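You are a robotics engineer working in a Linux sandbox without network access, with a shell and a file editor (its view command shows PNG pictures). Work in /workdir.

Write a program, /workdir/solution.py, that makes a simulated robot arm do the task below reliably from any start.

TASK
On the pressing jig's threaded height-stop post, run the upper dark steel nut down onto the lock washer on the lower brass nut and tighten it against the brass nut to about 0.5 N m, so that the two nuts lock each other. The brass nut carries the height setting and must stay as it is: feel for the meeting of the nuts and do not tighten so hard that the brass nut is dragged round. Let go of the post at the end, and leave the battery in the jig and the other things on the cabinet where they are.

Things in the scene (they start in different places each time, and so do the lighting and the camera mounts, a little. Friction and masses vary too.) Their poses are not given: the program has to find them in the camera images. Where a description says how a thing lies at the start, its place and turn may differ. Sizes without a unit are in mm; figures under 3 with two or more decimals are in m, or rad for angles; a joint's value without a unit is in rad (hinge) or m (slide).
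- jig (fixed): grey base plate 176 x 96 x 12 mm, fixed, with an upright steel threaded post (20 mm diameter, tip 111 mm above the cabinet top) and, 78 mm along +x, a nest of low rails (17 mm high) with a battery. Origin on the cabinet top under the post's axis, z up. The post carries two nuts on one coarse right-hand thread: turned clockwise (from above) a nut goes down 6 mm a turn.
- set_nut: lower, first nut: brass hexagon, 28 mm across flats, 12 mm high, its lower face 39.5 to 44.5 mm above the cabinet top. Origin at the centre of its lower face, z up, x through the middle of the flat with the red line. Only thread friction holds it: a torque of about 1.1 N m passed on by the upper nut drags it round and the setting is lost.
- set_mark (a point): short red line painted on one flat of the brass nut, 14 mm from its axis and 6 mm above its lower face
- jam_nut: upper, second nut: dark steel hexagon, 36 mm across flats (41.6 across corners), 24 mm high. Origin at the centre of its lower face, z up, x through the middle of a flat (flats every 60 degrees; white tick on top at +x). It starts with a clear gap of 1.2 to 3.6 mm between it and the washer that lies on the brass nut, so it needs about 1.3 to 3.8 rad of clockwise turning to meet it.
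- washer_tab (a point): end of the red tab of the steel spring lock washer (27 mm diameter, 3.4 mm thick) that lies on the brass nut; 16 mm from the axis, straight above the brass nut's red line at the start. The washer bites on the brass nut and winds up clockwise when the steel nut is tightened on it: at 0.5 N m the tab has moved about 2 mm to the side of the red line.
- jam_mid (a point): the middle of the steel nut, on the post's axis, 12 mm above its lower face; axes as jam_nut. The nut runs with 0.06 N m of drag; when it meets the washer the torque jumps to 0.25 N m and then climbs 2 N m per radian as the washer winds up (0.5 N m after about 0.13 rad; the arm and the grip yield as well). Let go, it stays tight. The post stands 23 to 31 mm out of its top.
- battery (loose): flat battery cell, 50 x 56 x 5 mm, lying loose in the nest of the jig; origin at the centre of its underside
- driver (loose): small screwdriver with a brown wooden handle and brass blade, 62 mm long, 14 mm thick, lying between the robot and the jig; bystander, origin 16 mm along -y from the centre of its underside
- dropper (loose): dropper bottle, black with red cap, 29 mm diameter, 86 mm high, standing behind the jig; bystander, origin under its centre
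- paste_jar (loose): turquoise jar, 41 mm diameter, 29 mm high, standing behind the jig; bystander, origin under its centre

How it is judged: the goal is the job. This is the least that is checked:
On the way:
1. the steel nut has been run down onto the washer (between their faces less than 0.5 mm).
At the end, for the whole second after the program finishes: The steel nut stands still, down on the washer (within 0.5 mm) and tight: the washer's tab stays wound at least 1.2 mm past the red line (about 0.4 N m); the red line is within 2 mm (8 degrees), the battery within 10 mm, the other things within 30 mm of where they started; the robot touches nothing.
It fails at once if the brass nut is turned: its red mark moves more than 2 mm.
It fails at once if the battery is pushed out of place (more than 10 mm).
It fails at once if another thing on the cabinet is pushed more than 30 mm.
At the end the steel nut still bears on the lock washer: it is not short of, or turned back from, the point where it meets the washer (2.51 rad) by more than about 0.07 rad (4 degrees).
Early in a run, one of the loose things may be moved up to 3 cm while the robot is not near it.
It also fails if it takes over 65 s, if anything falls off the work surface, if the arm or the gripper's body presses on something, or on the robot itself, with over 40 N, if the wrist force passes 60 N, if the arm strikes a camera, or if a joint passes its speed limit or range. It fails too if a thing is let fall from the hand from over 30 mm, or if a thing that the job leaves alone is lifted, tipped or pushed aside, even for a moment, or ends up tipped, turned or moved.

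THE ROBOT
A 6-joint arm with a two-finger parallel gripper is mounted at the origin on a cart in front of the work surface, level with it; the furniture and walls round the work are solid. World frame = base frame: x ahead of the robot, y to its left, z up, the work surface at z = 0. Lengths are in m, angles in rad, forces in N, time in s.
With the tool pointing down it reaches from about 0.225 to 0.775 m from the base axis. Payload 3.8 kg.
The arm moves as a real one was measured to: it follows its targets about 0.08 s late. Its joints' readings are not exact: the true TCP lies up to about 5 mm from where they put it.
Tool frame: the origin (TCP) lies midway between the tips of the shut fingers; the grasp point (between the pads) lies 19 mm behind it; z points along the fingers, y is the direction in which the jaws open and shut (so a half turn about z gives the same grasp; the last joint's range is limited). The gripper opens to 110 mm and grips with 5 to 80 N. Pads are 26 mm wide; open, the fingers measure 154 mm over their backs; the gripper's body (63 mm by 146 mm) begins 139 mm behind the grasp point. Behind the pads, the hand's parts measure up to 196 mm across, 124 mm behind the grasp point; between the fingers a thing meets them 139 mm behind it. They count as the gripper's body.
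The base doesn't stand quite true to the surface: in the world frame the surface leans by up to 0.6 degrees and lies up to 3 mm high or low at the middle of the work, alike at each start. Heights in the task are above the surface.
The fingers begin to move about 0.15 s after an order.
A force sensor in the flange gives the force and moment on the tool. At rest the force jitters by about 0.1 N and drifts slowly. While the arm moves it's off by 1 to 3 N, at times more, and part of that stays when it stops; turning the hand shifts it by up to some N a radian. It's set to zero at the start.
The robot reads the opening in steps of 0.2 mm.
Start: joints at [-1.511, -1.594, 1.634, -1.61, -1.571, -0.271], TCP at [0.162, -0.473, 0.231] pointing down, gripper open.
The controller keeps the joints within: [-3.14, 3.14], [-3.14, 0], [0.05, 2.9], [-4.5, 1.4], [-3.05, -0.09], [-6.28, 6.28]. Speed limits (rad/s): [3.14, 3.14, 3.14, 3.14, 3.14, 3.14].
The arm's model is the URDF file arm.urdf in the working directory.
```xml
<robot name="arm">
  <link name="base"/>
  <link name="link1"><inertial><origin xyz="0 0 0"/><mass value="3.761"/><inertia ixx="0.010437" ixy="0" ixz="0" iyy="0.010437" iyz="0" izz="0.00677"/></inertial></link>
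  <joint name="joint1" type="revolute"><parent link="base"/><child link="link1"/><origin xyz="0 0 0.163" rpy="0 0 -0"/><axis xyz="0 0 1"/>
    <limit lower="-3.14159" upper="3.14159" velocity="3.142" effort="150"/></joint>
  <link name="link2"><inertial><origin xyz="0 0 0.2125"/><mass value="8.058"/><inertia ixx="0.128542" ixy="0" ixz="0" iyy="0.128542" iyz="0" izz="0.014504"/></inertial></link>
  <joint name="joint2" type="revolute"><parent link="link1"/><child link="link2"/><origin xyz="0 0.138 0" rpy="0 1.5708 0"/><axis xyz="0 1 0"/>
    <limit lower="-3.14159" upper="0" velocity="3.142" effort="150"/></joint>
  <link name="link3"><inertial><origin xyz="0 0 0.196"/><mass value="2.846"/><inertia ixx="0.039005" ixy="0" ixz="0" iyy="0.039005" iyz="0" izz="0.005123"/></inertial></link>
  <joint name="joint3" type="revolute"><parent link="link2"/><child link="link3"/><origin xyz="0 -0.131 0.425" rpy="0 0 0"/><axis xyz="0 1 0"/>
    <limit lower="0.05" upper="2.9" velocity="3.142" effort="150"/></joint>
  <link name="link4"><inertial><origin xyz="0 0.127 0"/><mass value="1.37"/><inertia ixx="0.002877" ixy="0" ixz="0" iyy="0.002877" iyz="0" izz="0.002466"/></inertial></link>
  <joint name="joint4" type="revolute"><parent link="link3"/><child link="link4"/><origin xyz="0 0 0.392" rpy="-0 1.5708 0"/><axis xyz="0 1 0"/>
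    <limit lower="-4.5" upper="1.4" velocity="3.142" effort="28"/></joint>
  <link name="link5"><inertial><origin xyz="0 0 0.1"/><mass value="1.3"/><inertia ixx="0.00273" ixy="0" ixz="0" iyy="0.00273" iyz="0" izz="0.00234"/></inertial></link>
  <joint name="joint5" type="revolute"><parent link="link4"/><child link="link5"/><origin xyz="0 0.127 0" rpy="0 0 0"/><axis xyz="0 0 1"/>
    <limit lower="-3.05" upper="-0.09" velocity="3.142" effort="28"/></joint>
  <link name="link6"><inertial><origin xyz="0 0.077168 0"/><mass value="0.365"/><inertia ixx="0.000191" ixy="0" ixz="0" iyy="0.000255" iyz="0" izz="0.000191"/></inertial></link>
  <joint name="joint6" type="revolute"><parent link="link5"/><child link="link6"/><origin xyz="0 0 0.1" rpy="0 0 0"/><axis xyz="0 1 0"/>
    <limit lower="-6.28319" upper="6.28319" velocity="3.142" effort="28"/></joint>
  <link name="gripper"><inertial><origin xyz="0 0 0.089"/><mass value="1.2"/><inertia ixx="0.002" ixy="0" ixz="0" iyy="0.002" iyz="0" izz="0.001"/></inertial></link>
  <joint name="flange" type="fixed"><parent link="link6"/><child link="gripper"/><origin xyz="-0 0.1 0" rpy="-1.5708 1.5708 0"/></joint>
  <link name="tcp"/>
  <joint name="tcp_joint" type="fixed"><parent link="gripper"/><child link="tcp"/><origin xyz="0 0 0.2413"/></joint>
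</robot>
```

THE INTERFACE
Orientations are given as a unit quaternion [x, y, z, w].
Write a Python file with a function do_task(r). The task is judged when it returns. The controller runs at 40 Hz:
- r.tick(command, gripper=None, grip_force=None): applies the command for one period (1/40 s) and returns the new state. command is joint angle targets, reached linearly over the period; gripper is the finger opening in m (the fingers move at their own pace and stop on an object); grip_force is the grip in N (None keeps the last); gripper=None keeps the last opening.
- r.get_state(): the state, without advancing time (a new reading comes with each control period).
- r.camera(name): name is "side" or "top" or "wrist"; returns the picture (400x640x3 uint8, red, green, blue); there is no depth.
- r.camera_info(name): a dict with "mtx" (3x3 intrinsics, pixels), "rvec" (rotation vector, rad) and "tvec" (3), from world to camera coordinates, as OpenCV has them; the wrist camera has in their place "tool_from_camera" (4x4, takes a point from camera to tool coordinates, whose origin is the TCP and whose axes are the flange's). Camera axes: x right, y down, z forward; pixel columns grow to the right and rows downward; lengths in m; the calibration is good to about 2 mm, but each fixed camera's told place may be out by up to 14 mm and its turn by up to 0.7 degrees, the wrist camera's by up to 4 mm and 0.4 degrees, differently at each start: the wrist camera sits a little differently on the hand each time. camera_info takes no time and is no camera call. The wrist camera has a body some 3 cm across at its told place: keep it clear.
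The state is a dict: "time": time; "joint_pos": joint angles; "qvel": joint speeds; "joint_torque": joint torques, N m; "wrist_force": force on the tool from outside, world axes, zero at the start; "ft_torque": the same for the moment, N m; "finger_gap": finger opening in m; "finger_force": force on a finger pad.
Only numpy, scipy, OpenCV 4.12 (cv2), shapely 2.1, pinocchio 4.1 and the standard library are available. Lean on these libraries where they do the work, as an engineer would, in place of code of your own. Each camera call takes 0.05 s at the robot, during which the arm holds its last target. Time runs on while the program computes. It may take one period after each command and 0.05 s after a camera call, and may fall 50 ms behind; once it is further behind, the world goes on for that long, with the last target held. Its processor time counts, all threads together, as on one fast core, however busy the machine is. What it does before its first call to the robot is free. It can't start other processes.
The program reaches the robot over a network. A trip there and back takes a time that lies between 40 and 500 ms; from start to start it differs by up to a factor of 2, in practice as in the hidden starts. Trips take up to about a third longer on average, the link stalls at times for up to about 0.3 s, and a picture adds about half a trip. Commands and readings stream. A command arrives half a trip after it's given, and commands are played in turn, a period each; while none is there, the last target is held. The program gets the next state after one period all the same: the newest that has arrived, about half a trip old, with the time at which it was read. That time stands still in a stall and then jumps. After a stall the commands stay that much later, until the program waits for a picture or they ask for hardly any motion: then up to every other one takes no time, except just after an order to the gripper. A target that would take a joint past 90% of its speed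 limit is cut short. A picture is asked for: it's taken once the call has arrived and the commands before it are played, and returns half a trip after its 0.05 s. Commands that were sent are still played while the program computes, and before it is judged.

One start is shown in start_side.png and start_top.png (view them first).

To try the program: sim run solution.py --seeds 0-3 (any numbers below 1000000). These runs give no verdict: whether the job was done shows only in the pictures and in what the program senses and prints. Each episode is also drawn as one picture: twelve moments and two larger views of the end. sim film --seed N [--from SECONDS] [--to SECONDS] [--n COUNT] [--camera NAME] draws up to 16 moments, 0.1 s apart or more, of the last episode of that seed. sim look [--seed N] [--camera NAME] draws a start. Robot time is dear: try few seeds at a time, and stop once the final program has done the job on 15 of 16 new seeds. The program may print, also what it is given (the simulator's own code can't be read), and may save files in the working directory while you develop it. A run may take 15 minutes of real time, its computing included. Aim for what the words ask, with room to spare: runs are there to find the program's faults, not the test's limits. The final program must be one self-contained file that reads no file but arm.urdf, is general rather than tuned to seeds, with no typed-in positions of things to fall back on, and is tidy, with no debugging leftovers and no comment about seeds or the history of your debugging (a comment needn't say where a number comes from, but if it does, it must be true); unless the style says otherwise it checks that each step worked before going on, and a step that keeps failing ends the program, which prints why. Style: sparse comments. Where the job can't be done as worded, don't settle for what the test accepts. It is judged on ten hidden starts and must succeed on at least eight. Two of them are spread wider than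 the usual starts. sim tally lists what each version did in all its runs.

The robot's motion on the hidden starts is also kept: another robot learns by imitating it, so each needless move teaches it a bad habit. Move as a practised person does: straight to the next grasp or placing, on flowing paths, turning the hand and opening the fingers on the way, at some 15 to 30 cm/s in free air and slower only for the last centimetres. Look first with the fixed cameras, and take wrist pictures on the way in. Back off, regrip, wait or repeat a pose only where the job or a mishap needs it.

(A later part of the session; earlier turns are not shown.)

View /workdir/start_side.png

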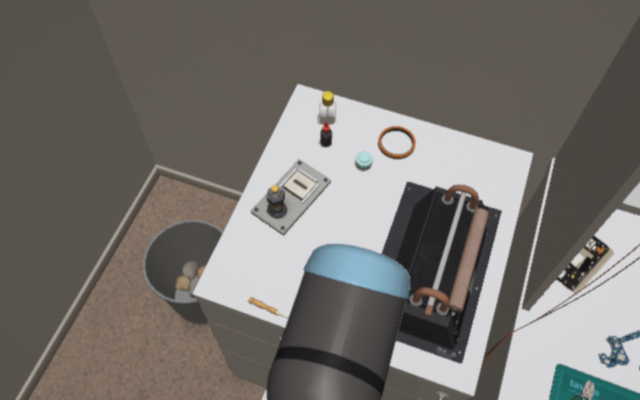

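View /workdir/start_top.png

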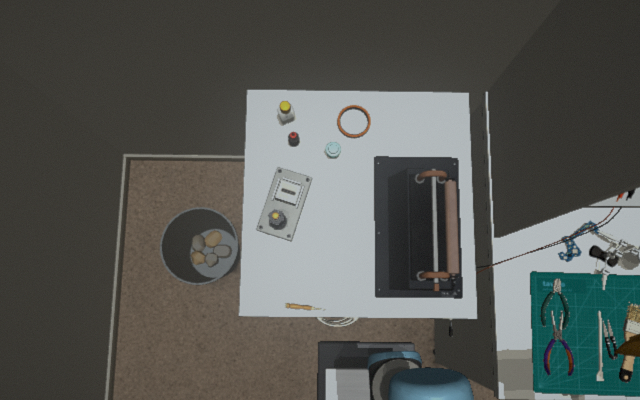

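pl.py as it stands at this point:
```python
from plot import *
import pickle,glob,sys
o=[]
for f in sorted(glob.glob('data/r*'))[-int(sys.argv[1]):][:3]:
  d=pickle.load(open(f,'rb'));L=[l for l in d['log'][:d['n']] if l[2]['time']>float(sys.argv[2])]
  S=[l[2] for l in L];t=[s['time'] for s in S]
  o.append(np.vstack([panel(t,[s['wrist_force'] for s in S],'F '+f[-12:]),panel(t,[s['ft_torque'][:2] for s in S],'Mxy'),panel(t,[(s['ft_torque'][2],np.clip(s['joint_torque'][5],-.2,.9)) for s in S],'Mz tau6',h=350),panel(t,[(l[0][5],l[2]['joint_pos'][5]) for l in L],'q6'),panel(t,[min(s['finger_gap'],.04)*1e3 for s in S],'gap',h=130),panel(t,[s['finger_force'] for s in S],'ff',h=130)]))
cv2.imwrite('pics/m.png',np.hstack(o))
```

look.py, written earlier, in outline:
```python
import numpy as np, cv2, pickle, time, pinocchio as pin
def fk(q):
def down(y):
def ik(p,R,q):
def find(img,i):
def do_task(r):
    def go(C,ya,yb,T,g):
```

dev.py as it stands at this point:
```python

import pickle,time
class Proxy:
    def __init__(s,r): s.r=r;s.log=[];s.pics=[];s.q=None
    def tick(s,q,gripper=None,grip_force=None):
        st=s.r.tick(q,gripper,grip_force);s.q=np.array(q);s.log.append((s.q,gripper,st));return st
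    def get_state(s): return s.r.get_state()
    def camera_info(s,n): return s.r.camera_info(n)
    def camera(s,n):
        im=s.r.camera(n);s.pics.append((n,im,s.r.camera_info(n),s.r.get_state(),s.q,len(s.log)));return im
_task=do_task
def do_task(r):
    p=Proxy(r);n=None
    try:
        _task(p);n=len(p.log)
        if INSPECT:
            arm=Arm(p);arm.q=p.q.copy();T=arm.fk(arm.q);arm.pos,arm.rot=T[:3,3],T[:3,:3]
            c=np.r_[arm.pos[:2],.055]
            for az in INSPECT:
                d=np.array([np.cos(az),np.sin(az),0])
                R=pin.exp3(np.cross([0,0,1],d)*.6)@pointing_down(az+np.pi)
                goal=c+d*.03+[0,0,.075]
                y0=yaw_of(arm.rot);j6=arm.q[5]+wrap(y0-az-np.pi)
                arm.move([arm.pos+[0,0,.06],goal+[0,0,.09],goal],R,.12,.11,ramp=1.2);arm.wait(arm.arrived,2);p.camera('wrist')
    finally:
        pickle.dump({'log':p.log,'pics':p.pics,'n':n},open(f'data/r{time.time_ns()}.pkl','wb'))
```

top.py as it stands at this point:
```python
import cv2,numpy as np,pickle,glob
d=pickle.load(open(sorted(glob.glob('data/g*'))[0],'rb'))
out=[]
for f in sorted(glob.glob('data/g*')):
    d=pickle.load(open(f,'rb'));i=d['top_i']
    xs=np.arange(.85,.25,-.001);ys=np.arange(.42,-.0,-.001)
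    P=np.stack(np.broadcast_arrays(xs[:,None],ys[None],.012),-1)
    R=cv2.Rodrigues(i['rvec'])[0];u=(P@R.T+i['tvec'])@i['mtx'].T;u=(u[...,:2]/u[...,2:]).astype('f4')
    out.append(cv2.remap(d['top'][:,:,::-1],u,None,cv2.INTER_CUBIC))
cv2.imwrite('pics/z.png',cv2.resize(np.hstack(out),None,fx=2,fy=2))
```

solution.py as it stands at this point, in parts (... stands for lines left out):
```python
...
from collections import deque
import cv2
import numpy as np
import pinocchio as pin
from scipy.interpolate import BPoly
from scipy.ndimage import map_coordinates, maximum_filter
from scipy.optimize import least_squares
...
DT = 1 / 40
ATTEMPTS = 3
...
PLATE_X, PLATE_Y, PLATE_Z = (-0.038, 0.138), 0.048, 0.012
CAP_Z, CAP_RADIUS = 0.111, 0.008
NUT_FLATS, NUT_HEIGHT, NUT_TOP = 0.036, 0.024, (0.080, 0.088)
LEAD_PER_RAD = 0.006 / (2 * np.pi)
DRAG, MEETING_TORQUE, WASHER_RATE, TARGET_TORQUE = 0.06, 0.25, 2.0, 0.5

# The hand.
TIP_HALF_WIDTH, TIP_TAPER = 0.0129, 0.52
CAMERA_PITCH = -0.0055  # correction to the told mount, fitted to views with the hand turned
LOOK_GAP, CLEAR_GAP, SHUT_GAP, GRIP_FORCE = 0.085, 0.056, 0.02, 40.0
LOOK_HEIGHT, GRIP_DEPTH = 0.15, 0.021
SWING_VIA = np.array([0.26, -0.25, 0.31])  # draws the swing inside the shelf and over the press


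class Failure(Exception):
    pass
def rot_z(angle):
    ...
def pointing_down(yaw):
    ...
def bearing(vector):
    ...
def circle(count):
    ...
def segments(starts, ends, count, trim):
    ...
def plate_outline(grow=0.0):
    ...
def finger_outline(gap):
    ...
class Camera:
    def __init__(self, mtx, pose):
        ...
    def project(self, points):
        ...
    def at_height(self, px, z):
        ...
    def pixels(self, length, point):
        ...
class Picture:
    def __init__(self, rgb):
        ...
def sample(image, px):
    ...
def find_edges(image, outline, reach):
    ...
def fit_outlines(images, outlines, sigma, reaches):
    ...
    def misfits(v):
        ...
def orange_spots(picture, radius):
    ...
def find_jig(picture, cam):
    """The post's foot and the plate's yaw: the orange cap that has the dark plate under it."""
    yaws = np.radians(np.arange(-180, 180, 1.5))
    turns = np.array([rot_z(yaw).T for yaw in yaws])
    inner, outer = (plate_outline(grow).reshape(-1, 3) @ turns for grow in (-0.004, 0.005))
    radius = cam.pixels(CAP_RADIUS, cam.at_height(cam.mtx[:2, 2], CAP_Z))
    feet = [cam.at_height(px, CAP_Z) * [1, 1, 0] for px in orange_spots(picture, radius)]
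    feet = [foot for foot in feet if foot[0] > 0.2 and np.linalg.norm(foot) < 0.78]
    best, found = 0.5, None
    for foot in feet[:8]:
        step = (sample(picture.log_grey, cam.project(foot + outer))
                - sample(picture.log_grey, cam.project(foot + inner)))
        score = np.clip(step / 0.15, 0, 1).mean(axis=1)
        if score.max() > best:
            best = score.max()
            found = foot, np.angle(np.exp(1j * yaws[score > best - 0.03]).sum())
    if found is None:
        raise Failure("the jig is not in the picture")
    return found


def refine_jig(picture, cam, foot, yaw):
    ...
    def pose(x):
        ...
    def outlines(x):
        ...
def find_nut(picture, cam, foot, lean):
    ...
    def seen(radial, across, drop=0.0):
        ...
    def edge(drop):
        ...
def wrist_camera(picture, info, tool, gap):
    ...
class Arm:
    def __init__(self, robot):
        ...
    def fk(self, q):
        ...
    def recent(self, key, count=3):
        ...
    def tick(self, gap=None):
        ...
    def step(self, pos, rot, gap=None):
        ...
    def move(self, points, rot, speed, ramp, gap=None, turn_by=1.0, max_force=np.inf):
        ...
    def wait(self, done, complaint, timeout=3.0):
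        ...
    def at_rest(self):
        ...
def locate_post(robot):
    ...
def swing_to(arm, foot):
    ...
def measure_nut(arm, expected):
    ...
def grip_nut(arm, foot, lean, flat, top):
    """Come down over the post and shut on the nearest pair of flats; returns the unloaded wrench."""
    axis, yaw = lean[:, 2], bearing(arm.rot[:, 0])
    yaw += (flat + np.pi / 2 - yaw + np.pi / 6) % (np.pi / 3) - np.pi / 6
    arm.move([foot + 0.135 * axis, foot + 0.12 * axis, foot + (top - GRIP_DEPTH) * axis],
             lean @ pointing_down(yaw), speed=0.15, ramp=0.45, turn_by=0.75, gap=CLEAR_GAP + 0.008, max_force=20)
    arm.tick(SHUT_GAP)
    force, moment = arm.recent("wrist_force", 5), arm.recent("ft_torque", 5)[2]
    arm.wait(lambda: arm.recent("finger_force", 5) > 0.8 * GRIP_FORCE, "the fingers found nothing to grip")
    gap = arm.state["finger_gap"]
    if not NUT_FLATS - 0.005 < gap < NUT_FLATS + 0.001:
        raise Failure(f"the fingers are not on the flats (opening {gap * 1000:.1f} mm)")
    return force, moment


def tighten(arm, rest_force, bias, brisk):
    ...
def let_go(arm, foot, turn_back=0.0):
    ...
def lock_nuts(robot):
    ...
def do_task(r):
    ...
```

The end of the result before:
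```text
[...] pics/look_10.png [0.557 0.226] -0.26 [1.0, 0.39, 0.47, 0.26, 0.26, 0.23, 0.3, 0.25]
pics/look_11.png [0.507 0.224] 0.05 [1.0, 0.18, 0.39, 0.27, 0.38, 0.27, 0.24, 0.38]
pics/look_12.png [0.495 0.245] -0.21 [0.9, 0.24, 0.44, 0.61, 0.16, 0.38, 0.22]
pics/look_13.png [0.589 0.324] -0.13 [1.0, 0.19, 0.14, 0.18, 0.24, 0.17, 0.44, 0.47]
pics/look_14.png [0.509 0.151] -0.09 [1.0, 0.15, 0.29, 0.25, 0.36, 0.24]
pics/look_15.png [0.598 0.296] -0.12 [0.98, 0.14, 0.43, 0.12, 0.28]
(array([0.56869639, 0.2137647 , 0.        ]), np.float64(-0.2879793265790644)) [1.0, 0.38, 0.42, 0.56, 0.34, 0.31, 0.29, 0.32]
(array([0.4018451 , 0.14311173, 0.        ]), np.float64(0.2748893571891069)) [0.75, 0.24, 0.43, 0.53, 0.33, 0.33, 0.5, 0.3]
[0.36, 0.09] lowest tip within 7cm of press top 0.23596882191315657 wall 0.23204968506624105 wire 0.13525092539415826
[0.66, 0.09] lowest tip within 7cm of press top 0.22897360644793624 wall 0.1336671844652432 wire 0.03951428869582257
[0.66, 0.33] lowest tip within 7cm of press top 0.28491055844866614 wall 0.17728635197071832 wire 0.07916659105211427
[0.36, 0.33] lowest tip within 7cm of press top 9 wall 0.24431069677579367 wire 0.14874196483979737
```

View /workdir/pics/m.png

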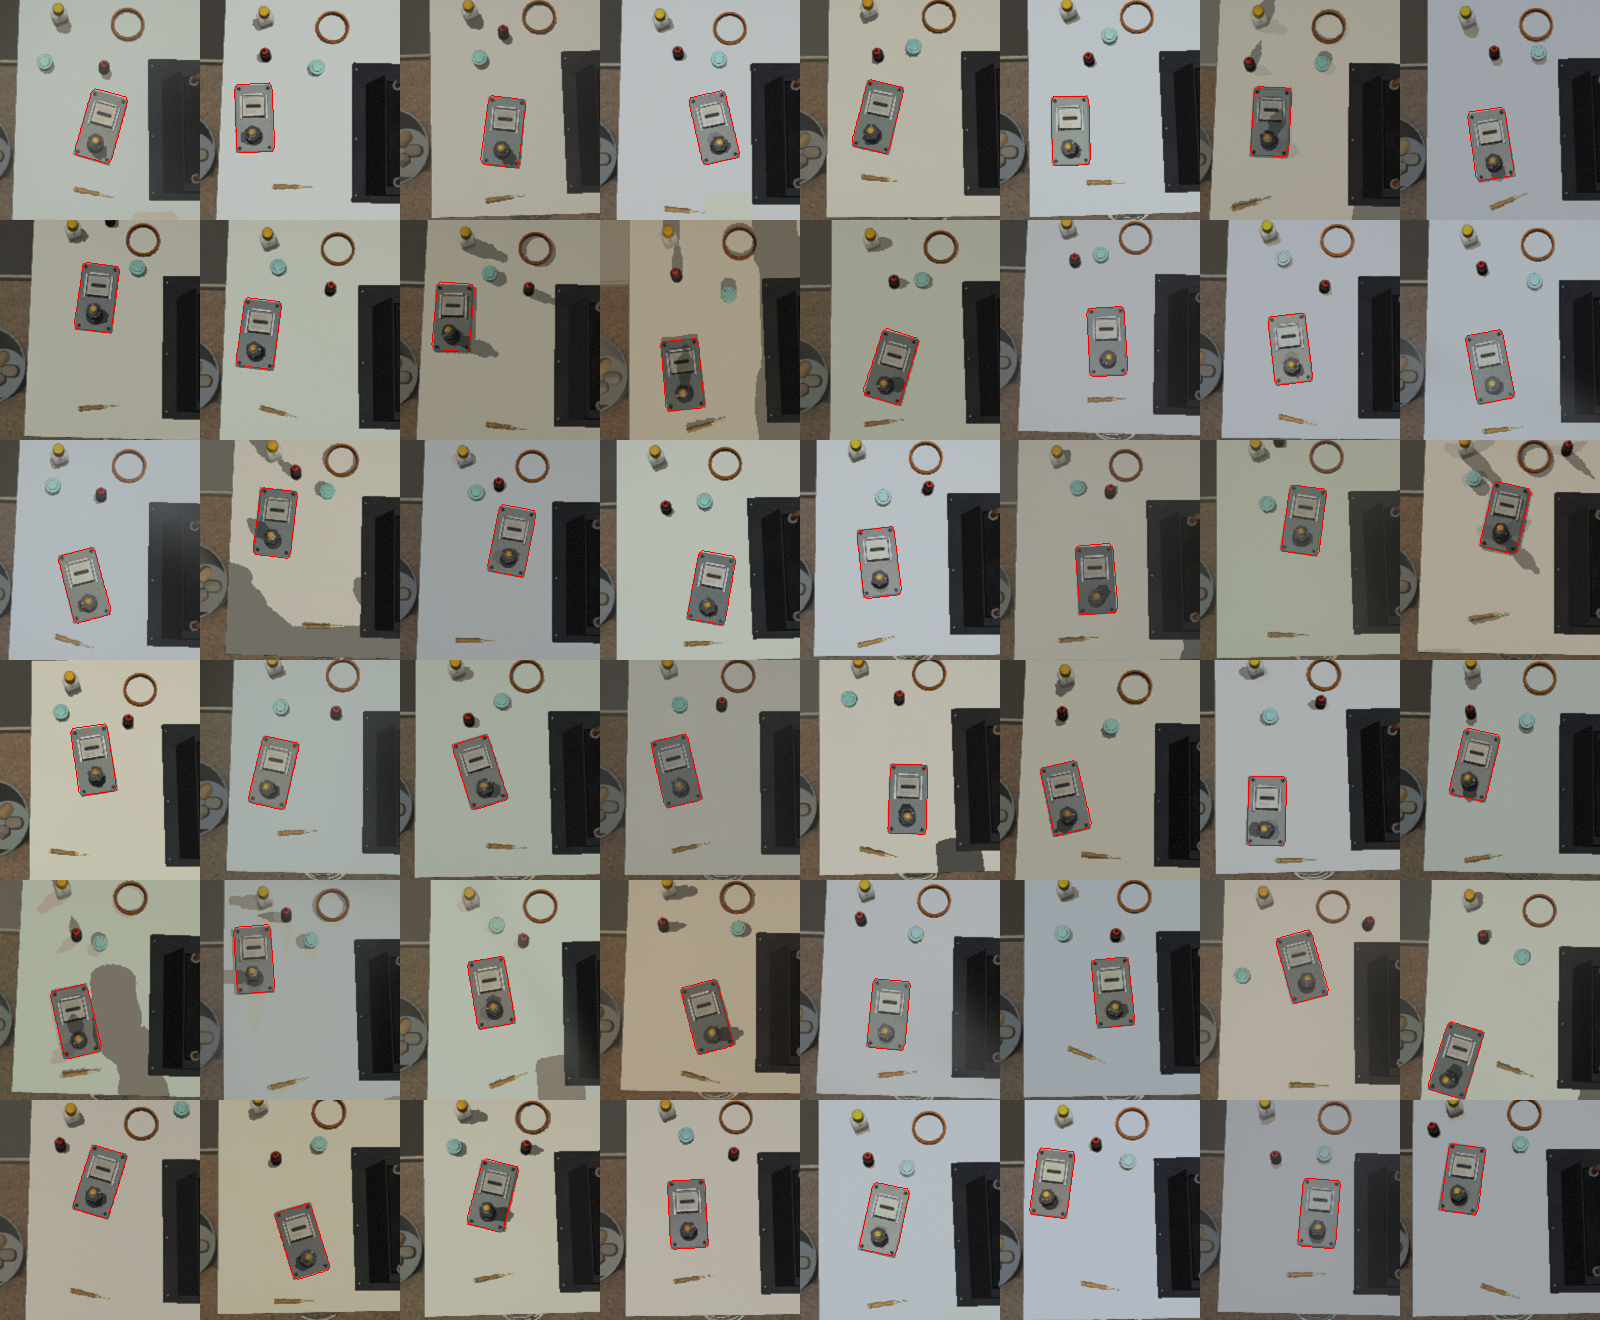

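```bash
cd /workdir; sed -i 's/best, found = 0.5, None/best, found = 0.68, None/; s/0.085, 0.056, 0.02, 40.0/0.085, 0.06, 0.02, 40.0/; s/CLEAR_GAP + 0.008/CLEAR_GAP/' solution.py
python3 - <<'E'
s=open('dev.py').read()
a=s.index("                R=pin.exp3");b=s.index("    finally")
s=s[:a]+'''                R=pin.exp3(np.cross([0,0,1],d)*.75)@pointing_down(az+np.pi)
                up=c+[0,0,.13];goal=c-d*.01+[0,0,.025]
                arm.move([up],pointing_down(az+np.pi),.15,.4,gap=.11)
                arm.move([goal],R,.15,.4);arm.wait(arm.at_rest,'x');p.camera('wrist')
                arm.move([up],pointing_down(az+np.pi),.15,.4)
'''+s[b:]
open('dev.py','w').write(s)
E
(cat solution.py; echo "INSPECT=[3.14,-1.05,1.05]"; cat dev.py) > t.py; sim run t.py --seeds 111,121,110; python3 pl.py 3 4
cat > ins.py <<'E'
import pickle,glob,sys
from solution import *
from look import fk
o=[]
for f in sorted(glob.glob('data/r*'))[-int(sys.argv[1]):]:
    d=pickle.load(open(f,'rb'));row=[];c=np.r_[fk(d['log'][d['n']-1][0])[:2,3],.056]
    for n,im,i,s,q,k in d['pics']:
        if k>d['n']:
            u=Camera(i['mtx'],fk(q)@i['tool_from_camera']).project(c).astype(int)-32
            row.append(cv2.resize((255*(im[u[1]:u[1]+64,u[0]:u[0]+64,::-1]/255)**.7).astype('uint8'),None,fx=8,fy=8,interpolation=cv2.INTER_CUBIC))
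    o.append(np.hstack(row))
cv2.imwrite('pics/z.png',np.vstack(o))
E
python3 ins.py 3
```

View /workdir/pics/m.png

View /workdir/pics/z.png

```text
seed 111: ran (27.18 s)
  peaks (forces smoothed over 0.04 s; joint_speed as a share of its limit): {'wrist_N': 9.65, 'joint_speed': 0.88}
  printed:
    Nut tightened to 0.50 N m and released.
seed 121: ran (26.21 s)
  peaks (forces smoothed over 0.04 s; joint_speed as a share of its limit): {'wrist_N': 5.76, 'joint_speed': 0.9}
  printed:
    Nut tightened to 0.49 N m and released.
seed 110: ran (27.39 s, 0.11 s of it while the program computed)
  peaks (forces smoothed over 0.04 s; joint_speed as a share of its limit): {'wrist_N': 4.72, 'joint_speed': 0.88}
  printed:
    Nut tightened to 0.52 N m and released.
seed 110 drawn, picture: /workdir/pics/film_10_110.png
seed 111 drawn, picture: /workdir/pics/film_10_111.png
seed 121 drawn, picture: /workdir/pics/film_10_121.png
3 run
```

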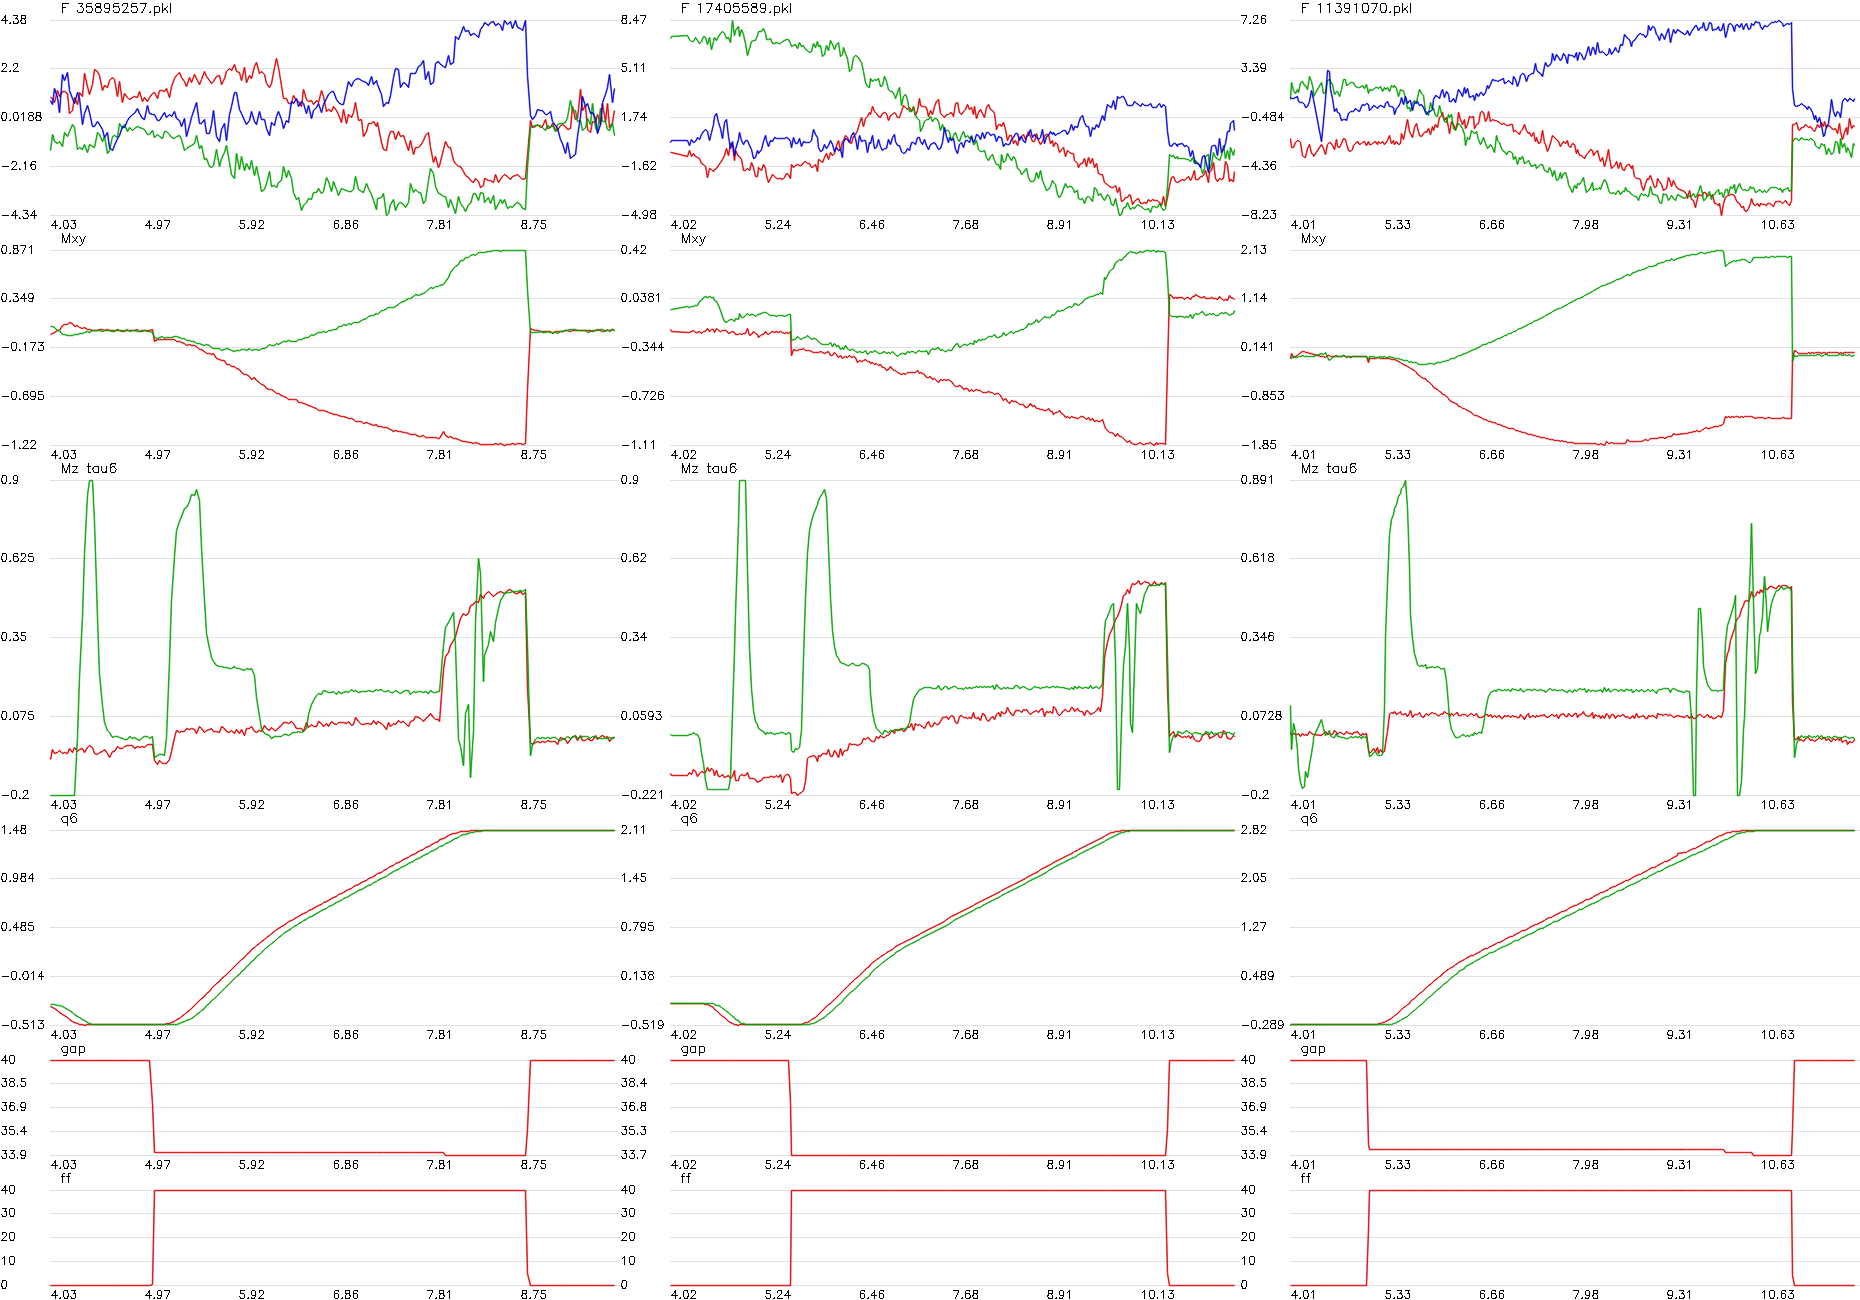

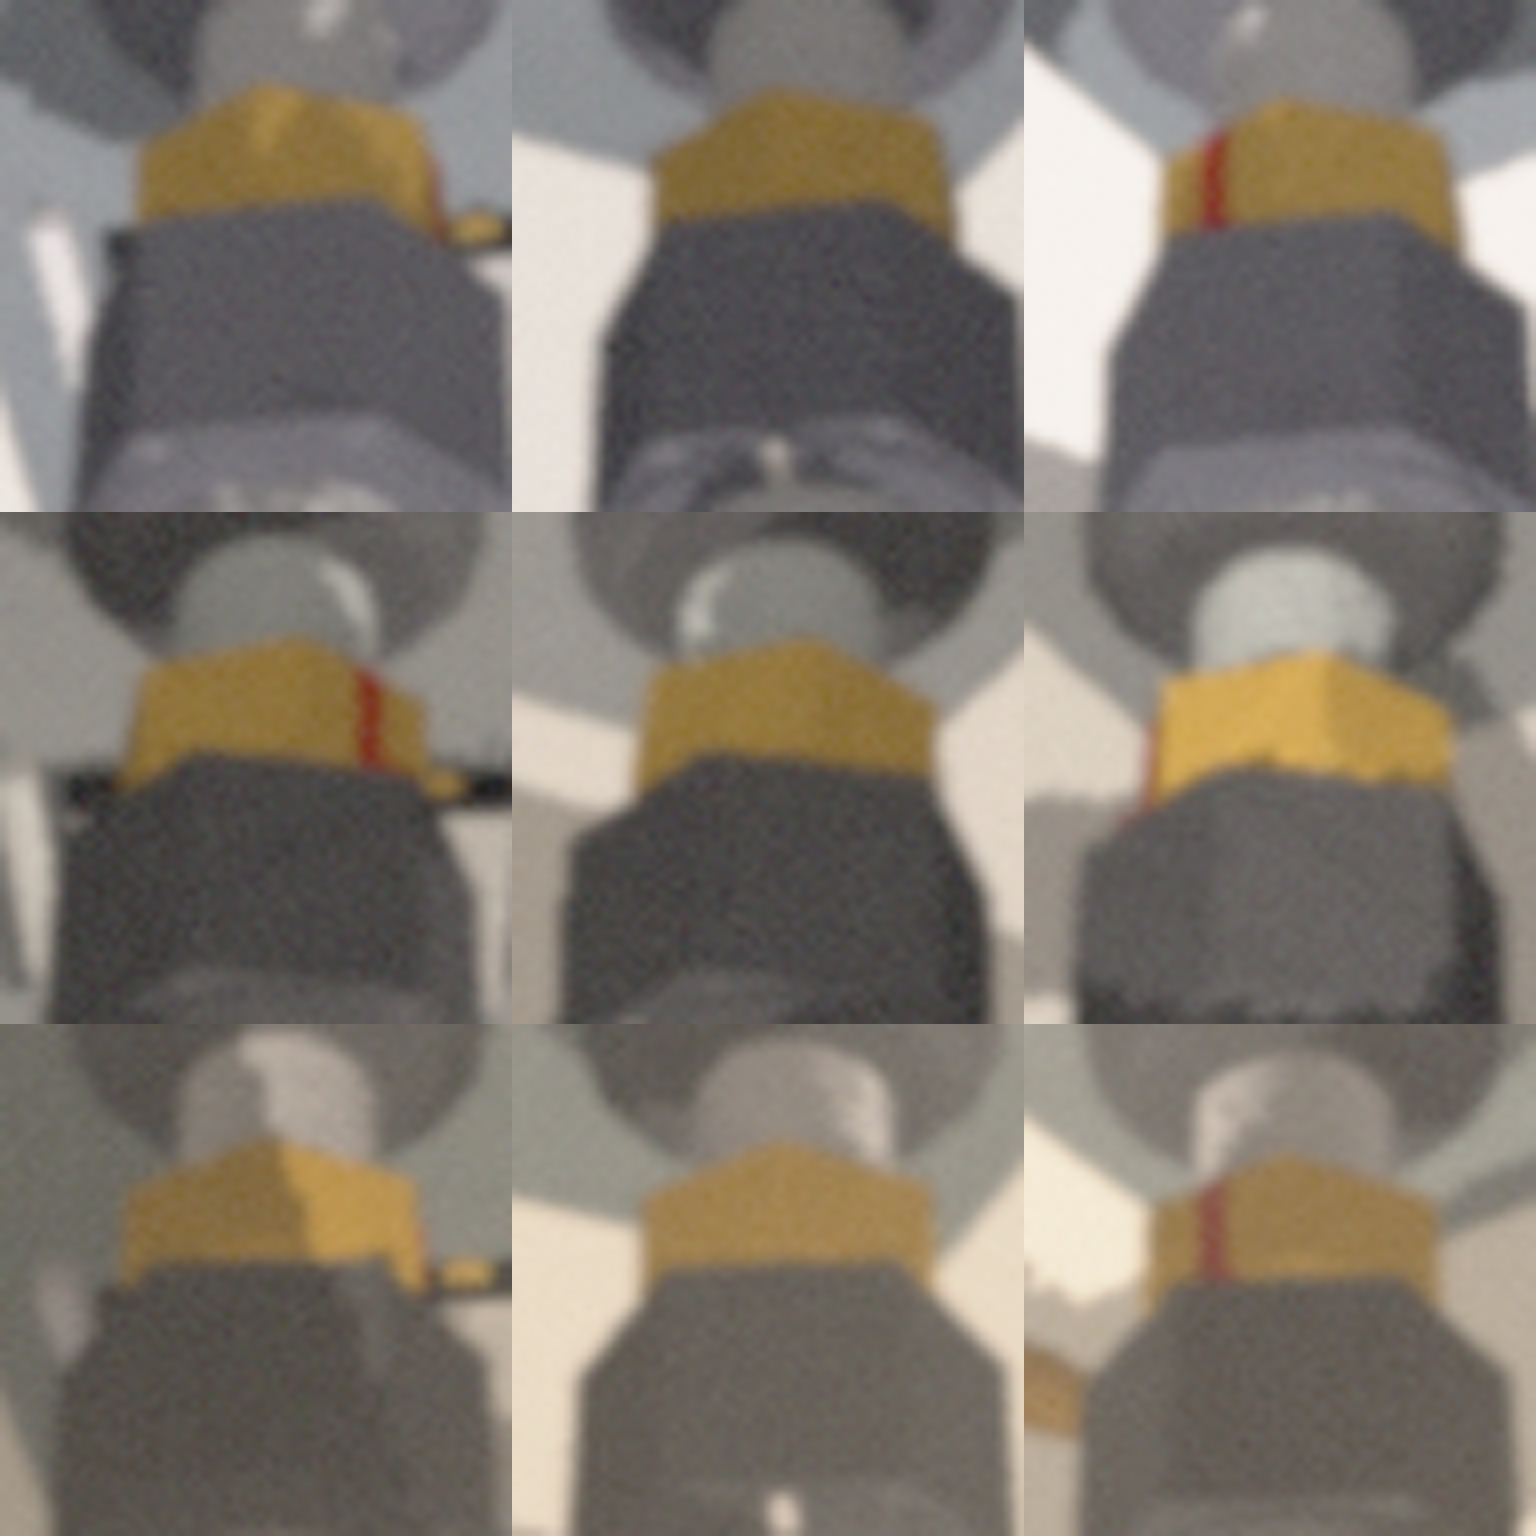

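```bash
cd /workdir; python3 - <<'E'
import pickle,glob,numpy as np
for f in sorted(glob.glob('data/r*'))[-3:]:
    d=pickle.load(open(f,'rb'));v=np.abs([l[2]['qvel'] for l in d['log']]);print(v[:d['n']].max(0).round(2),v[d['n']:].max(0).round(2),d['log'][d['n']-1][2]['time'])
E
sed -i 's/np.cross(\[0,0,1\],d)\*.75/np.cross([0,0,1],d)*1.15/; s/goal=c-d\*.01+\[0,0,.025\]/goal=c-d*.02+[0,0,.02]/; s/arm.move(\[goal\],R,.15,.4)/arm.move([goal],R,.06,.5)/; /arm.move(\[up\],pointing_down(az+np.pi),.15,.4)$/d; s/,.15,.4,gap=.11/,.15,1.5,gap=.11/' dev.py
cat > f1.py <<'E'
_fn=find_nut;_k=[0]
def find_nut(*a):
    x,t=_fn(*a);_k[0]+=1
    return x+(np.radians(27) if _k[0]==1 else 0),t
E
cat > f2.py <<'E'
_mn=measure_nut
def measure_nut(*a):
    f,l,x,t=_mn(*a);return f+[.002,.0015,0],l,x-np.radians(10),t
E
cat > f3.py <<'E'
class Late:
    def __init__(s,r): s.r=r;s.b=deque([r.get_state()],maxlen=19)
    def tick(s,*a): s.b.append(s.r.tick(*a));return s.b[0]
    def __getattr__(s,n): return getattr(s.r,n)
_dt=do_task
def do_task(r): _dt(Late(r))
E
i=0; for s in 139 112 132; do i=$((i+1)); (cat solution.py f$i.py; echo "INSPECT=[2.1]"; cat dev.py) > t.py; sim run t.py --seeds $s; done; python3 pl.py 3 3.5; sed -i 's/np.vstack(o)/np.hstack(o)/' ins.py; python3 ins.py 3
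```

View /workdir/pics/m.png

View /workdir/pics/z.png

```text
[0.95 0.47 0.38 0.62 0.02 1.  ] [0.81 1.14 1.62 2.82 1.03 1.49] 9.7
[0.89 0.53 0.35 0.48 0.02 1.  ] [0.69 1.3  1.65 2.76 1.26 1.49] 11.35
[1.02 0.49 0.38 0.6  0.03 1.  ] [0.9  1.21 1.52 2.76 1.16 1.49] 11.9583
seed 139: ran (24.88 s, 0.06 s of it while the program computed)
  peaks (forces smoothed over 0.04 s; joint_speed as a share of its limit): {'wrist_N': 10.98, 'joint_speed': 0.48}
  printed:
    Attempt 1: the fingers are not on the flats (opening 37.2 mm)
    Nut tightened to 0.50 N m and released.
seed 139 drawn, picture: /workdir/pics/film_11_139.png
1 run
seed 112: ran (24.14 s)
  peaks (forces smoothed over 0.04 s; joint_speed as a share of its limit): {'wrist_N': 30.41, 'joint_speed': 0.48}
  printed:
    Attempt 1: the hand is pulling on the post
    Nut tightened to 0.52 N m and released.
seed 112 drawn, picture: /workdir/pics/film_12_112.png
1 run
seed 132: ran (20.12 s)
  peaks (forces smoothed over 0.04 s; joint_speed as a share of its limit): {'wrist_N': 18.09, 'joint_speed': 0.48}
  printed:
    Nut tightened to 0.53 N m and released.
seed 132 drawn, picture: /workdir/pics/film_13_132.png
1 run
```

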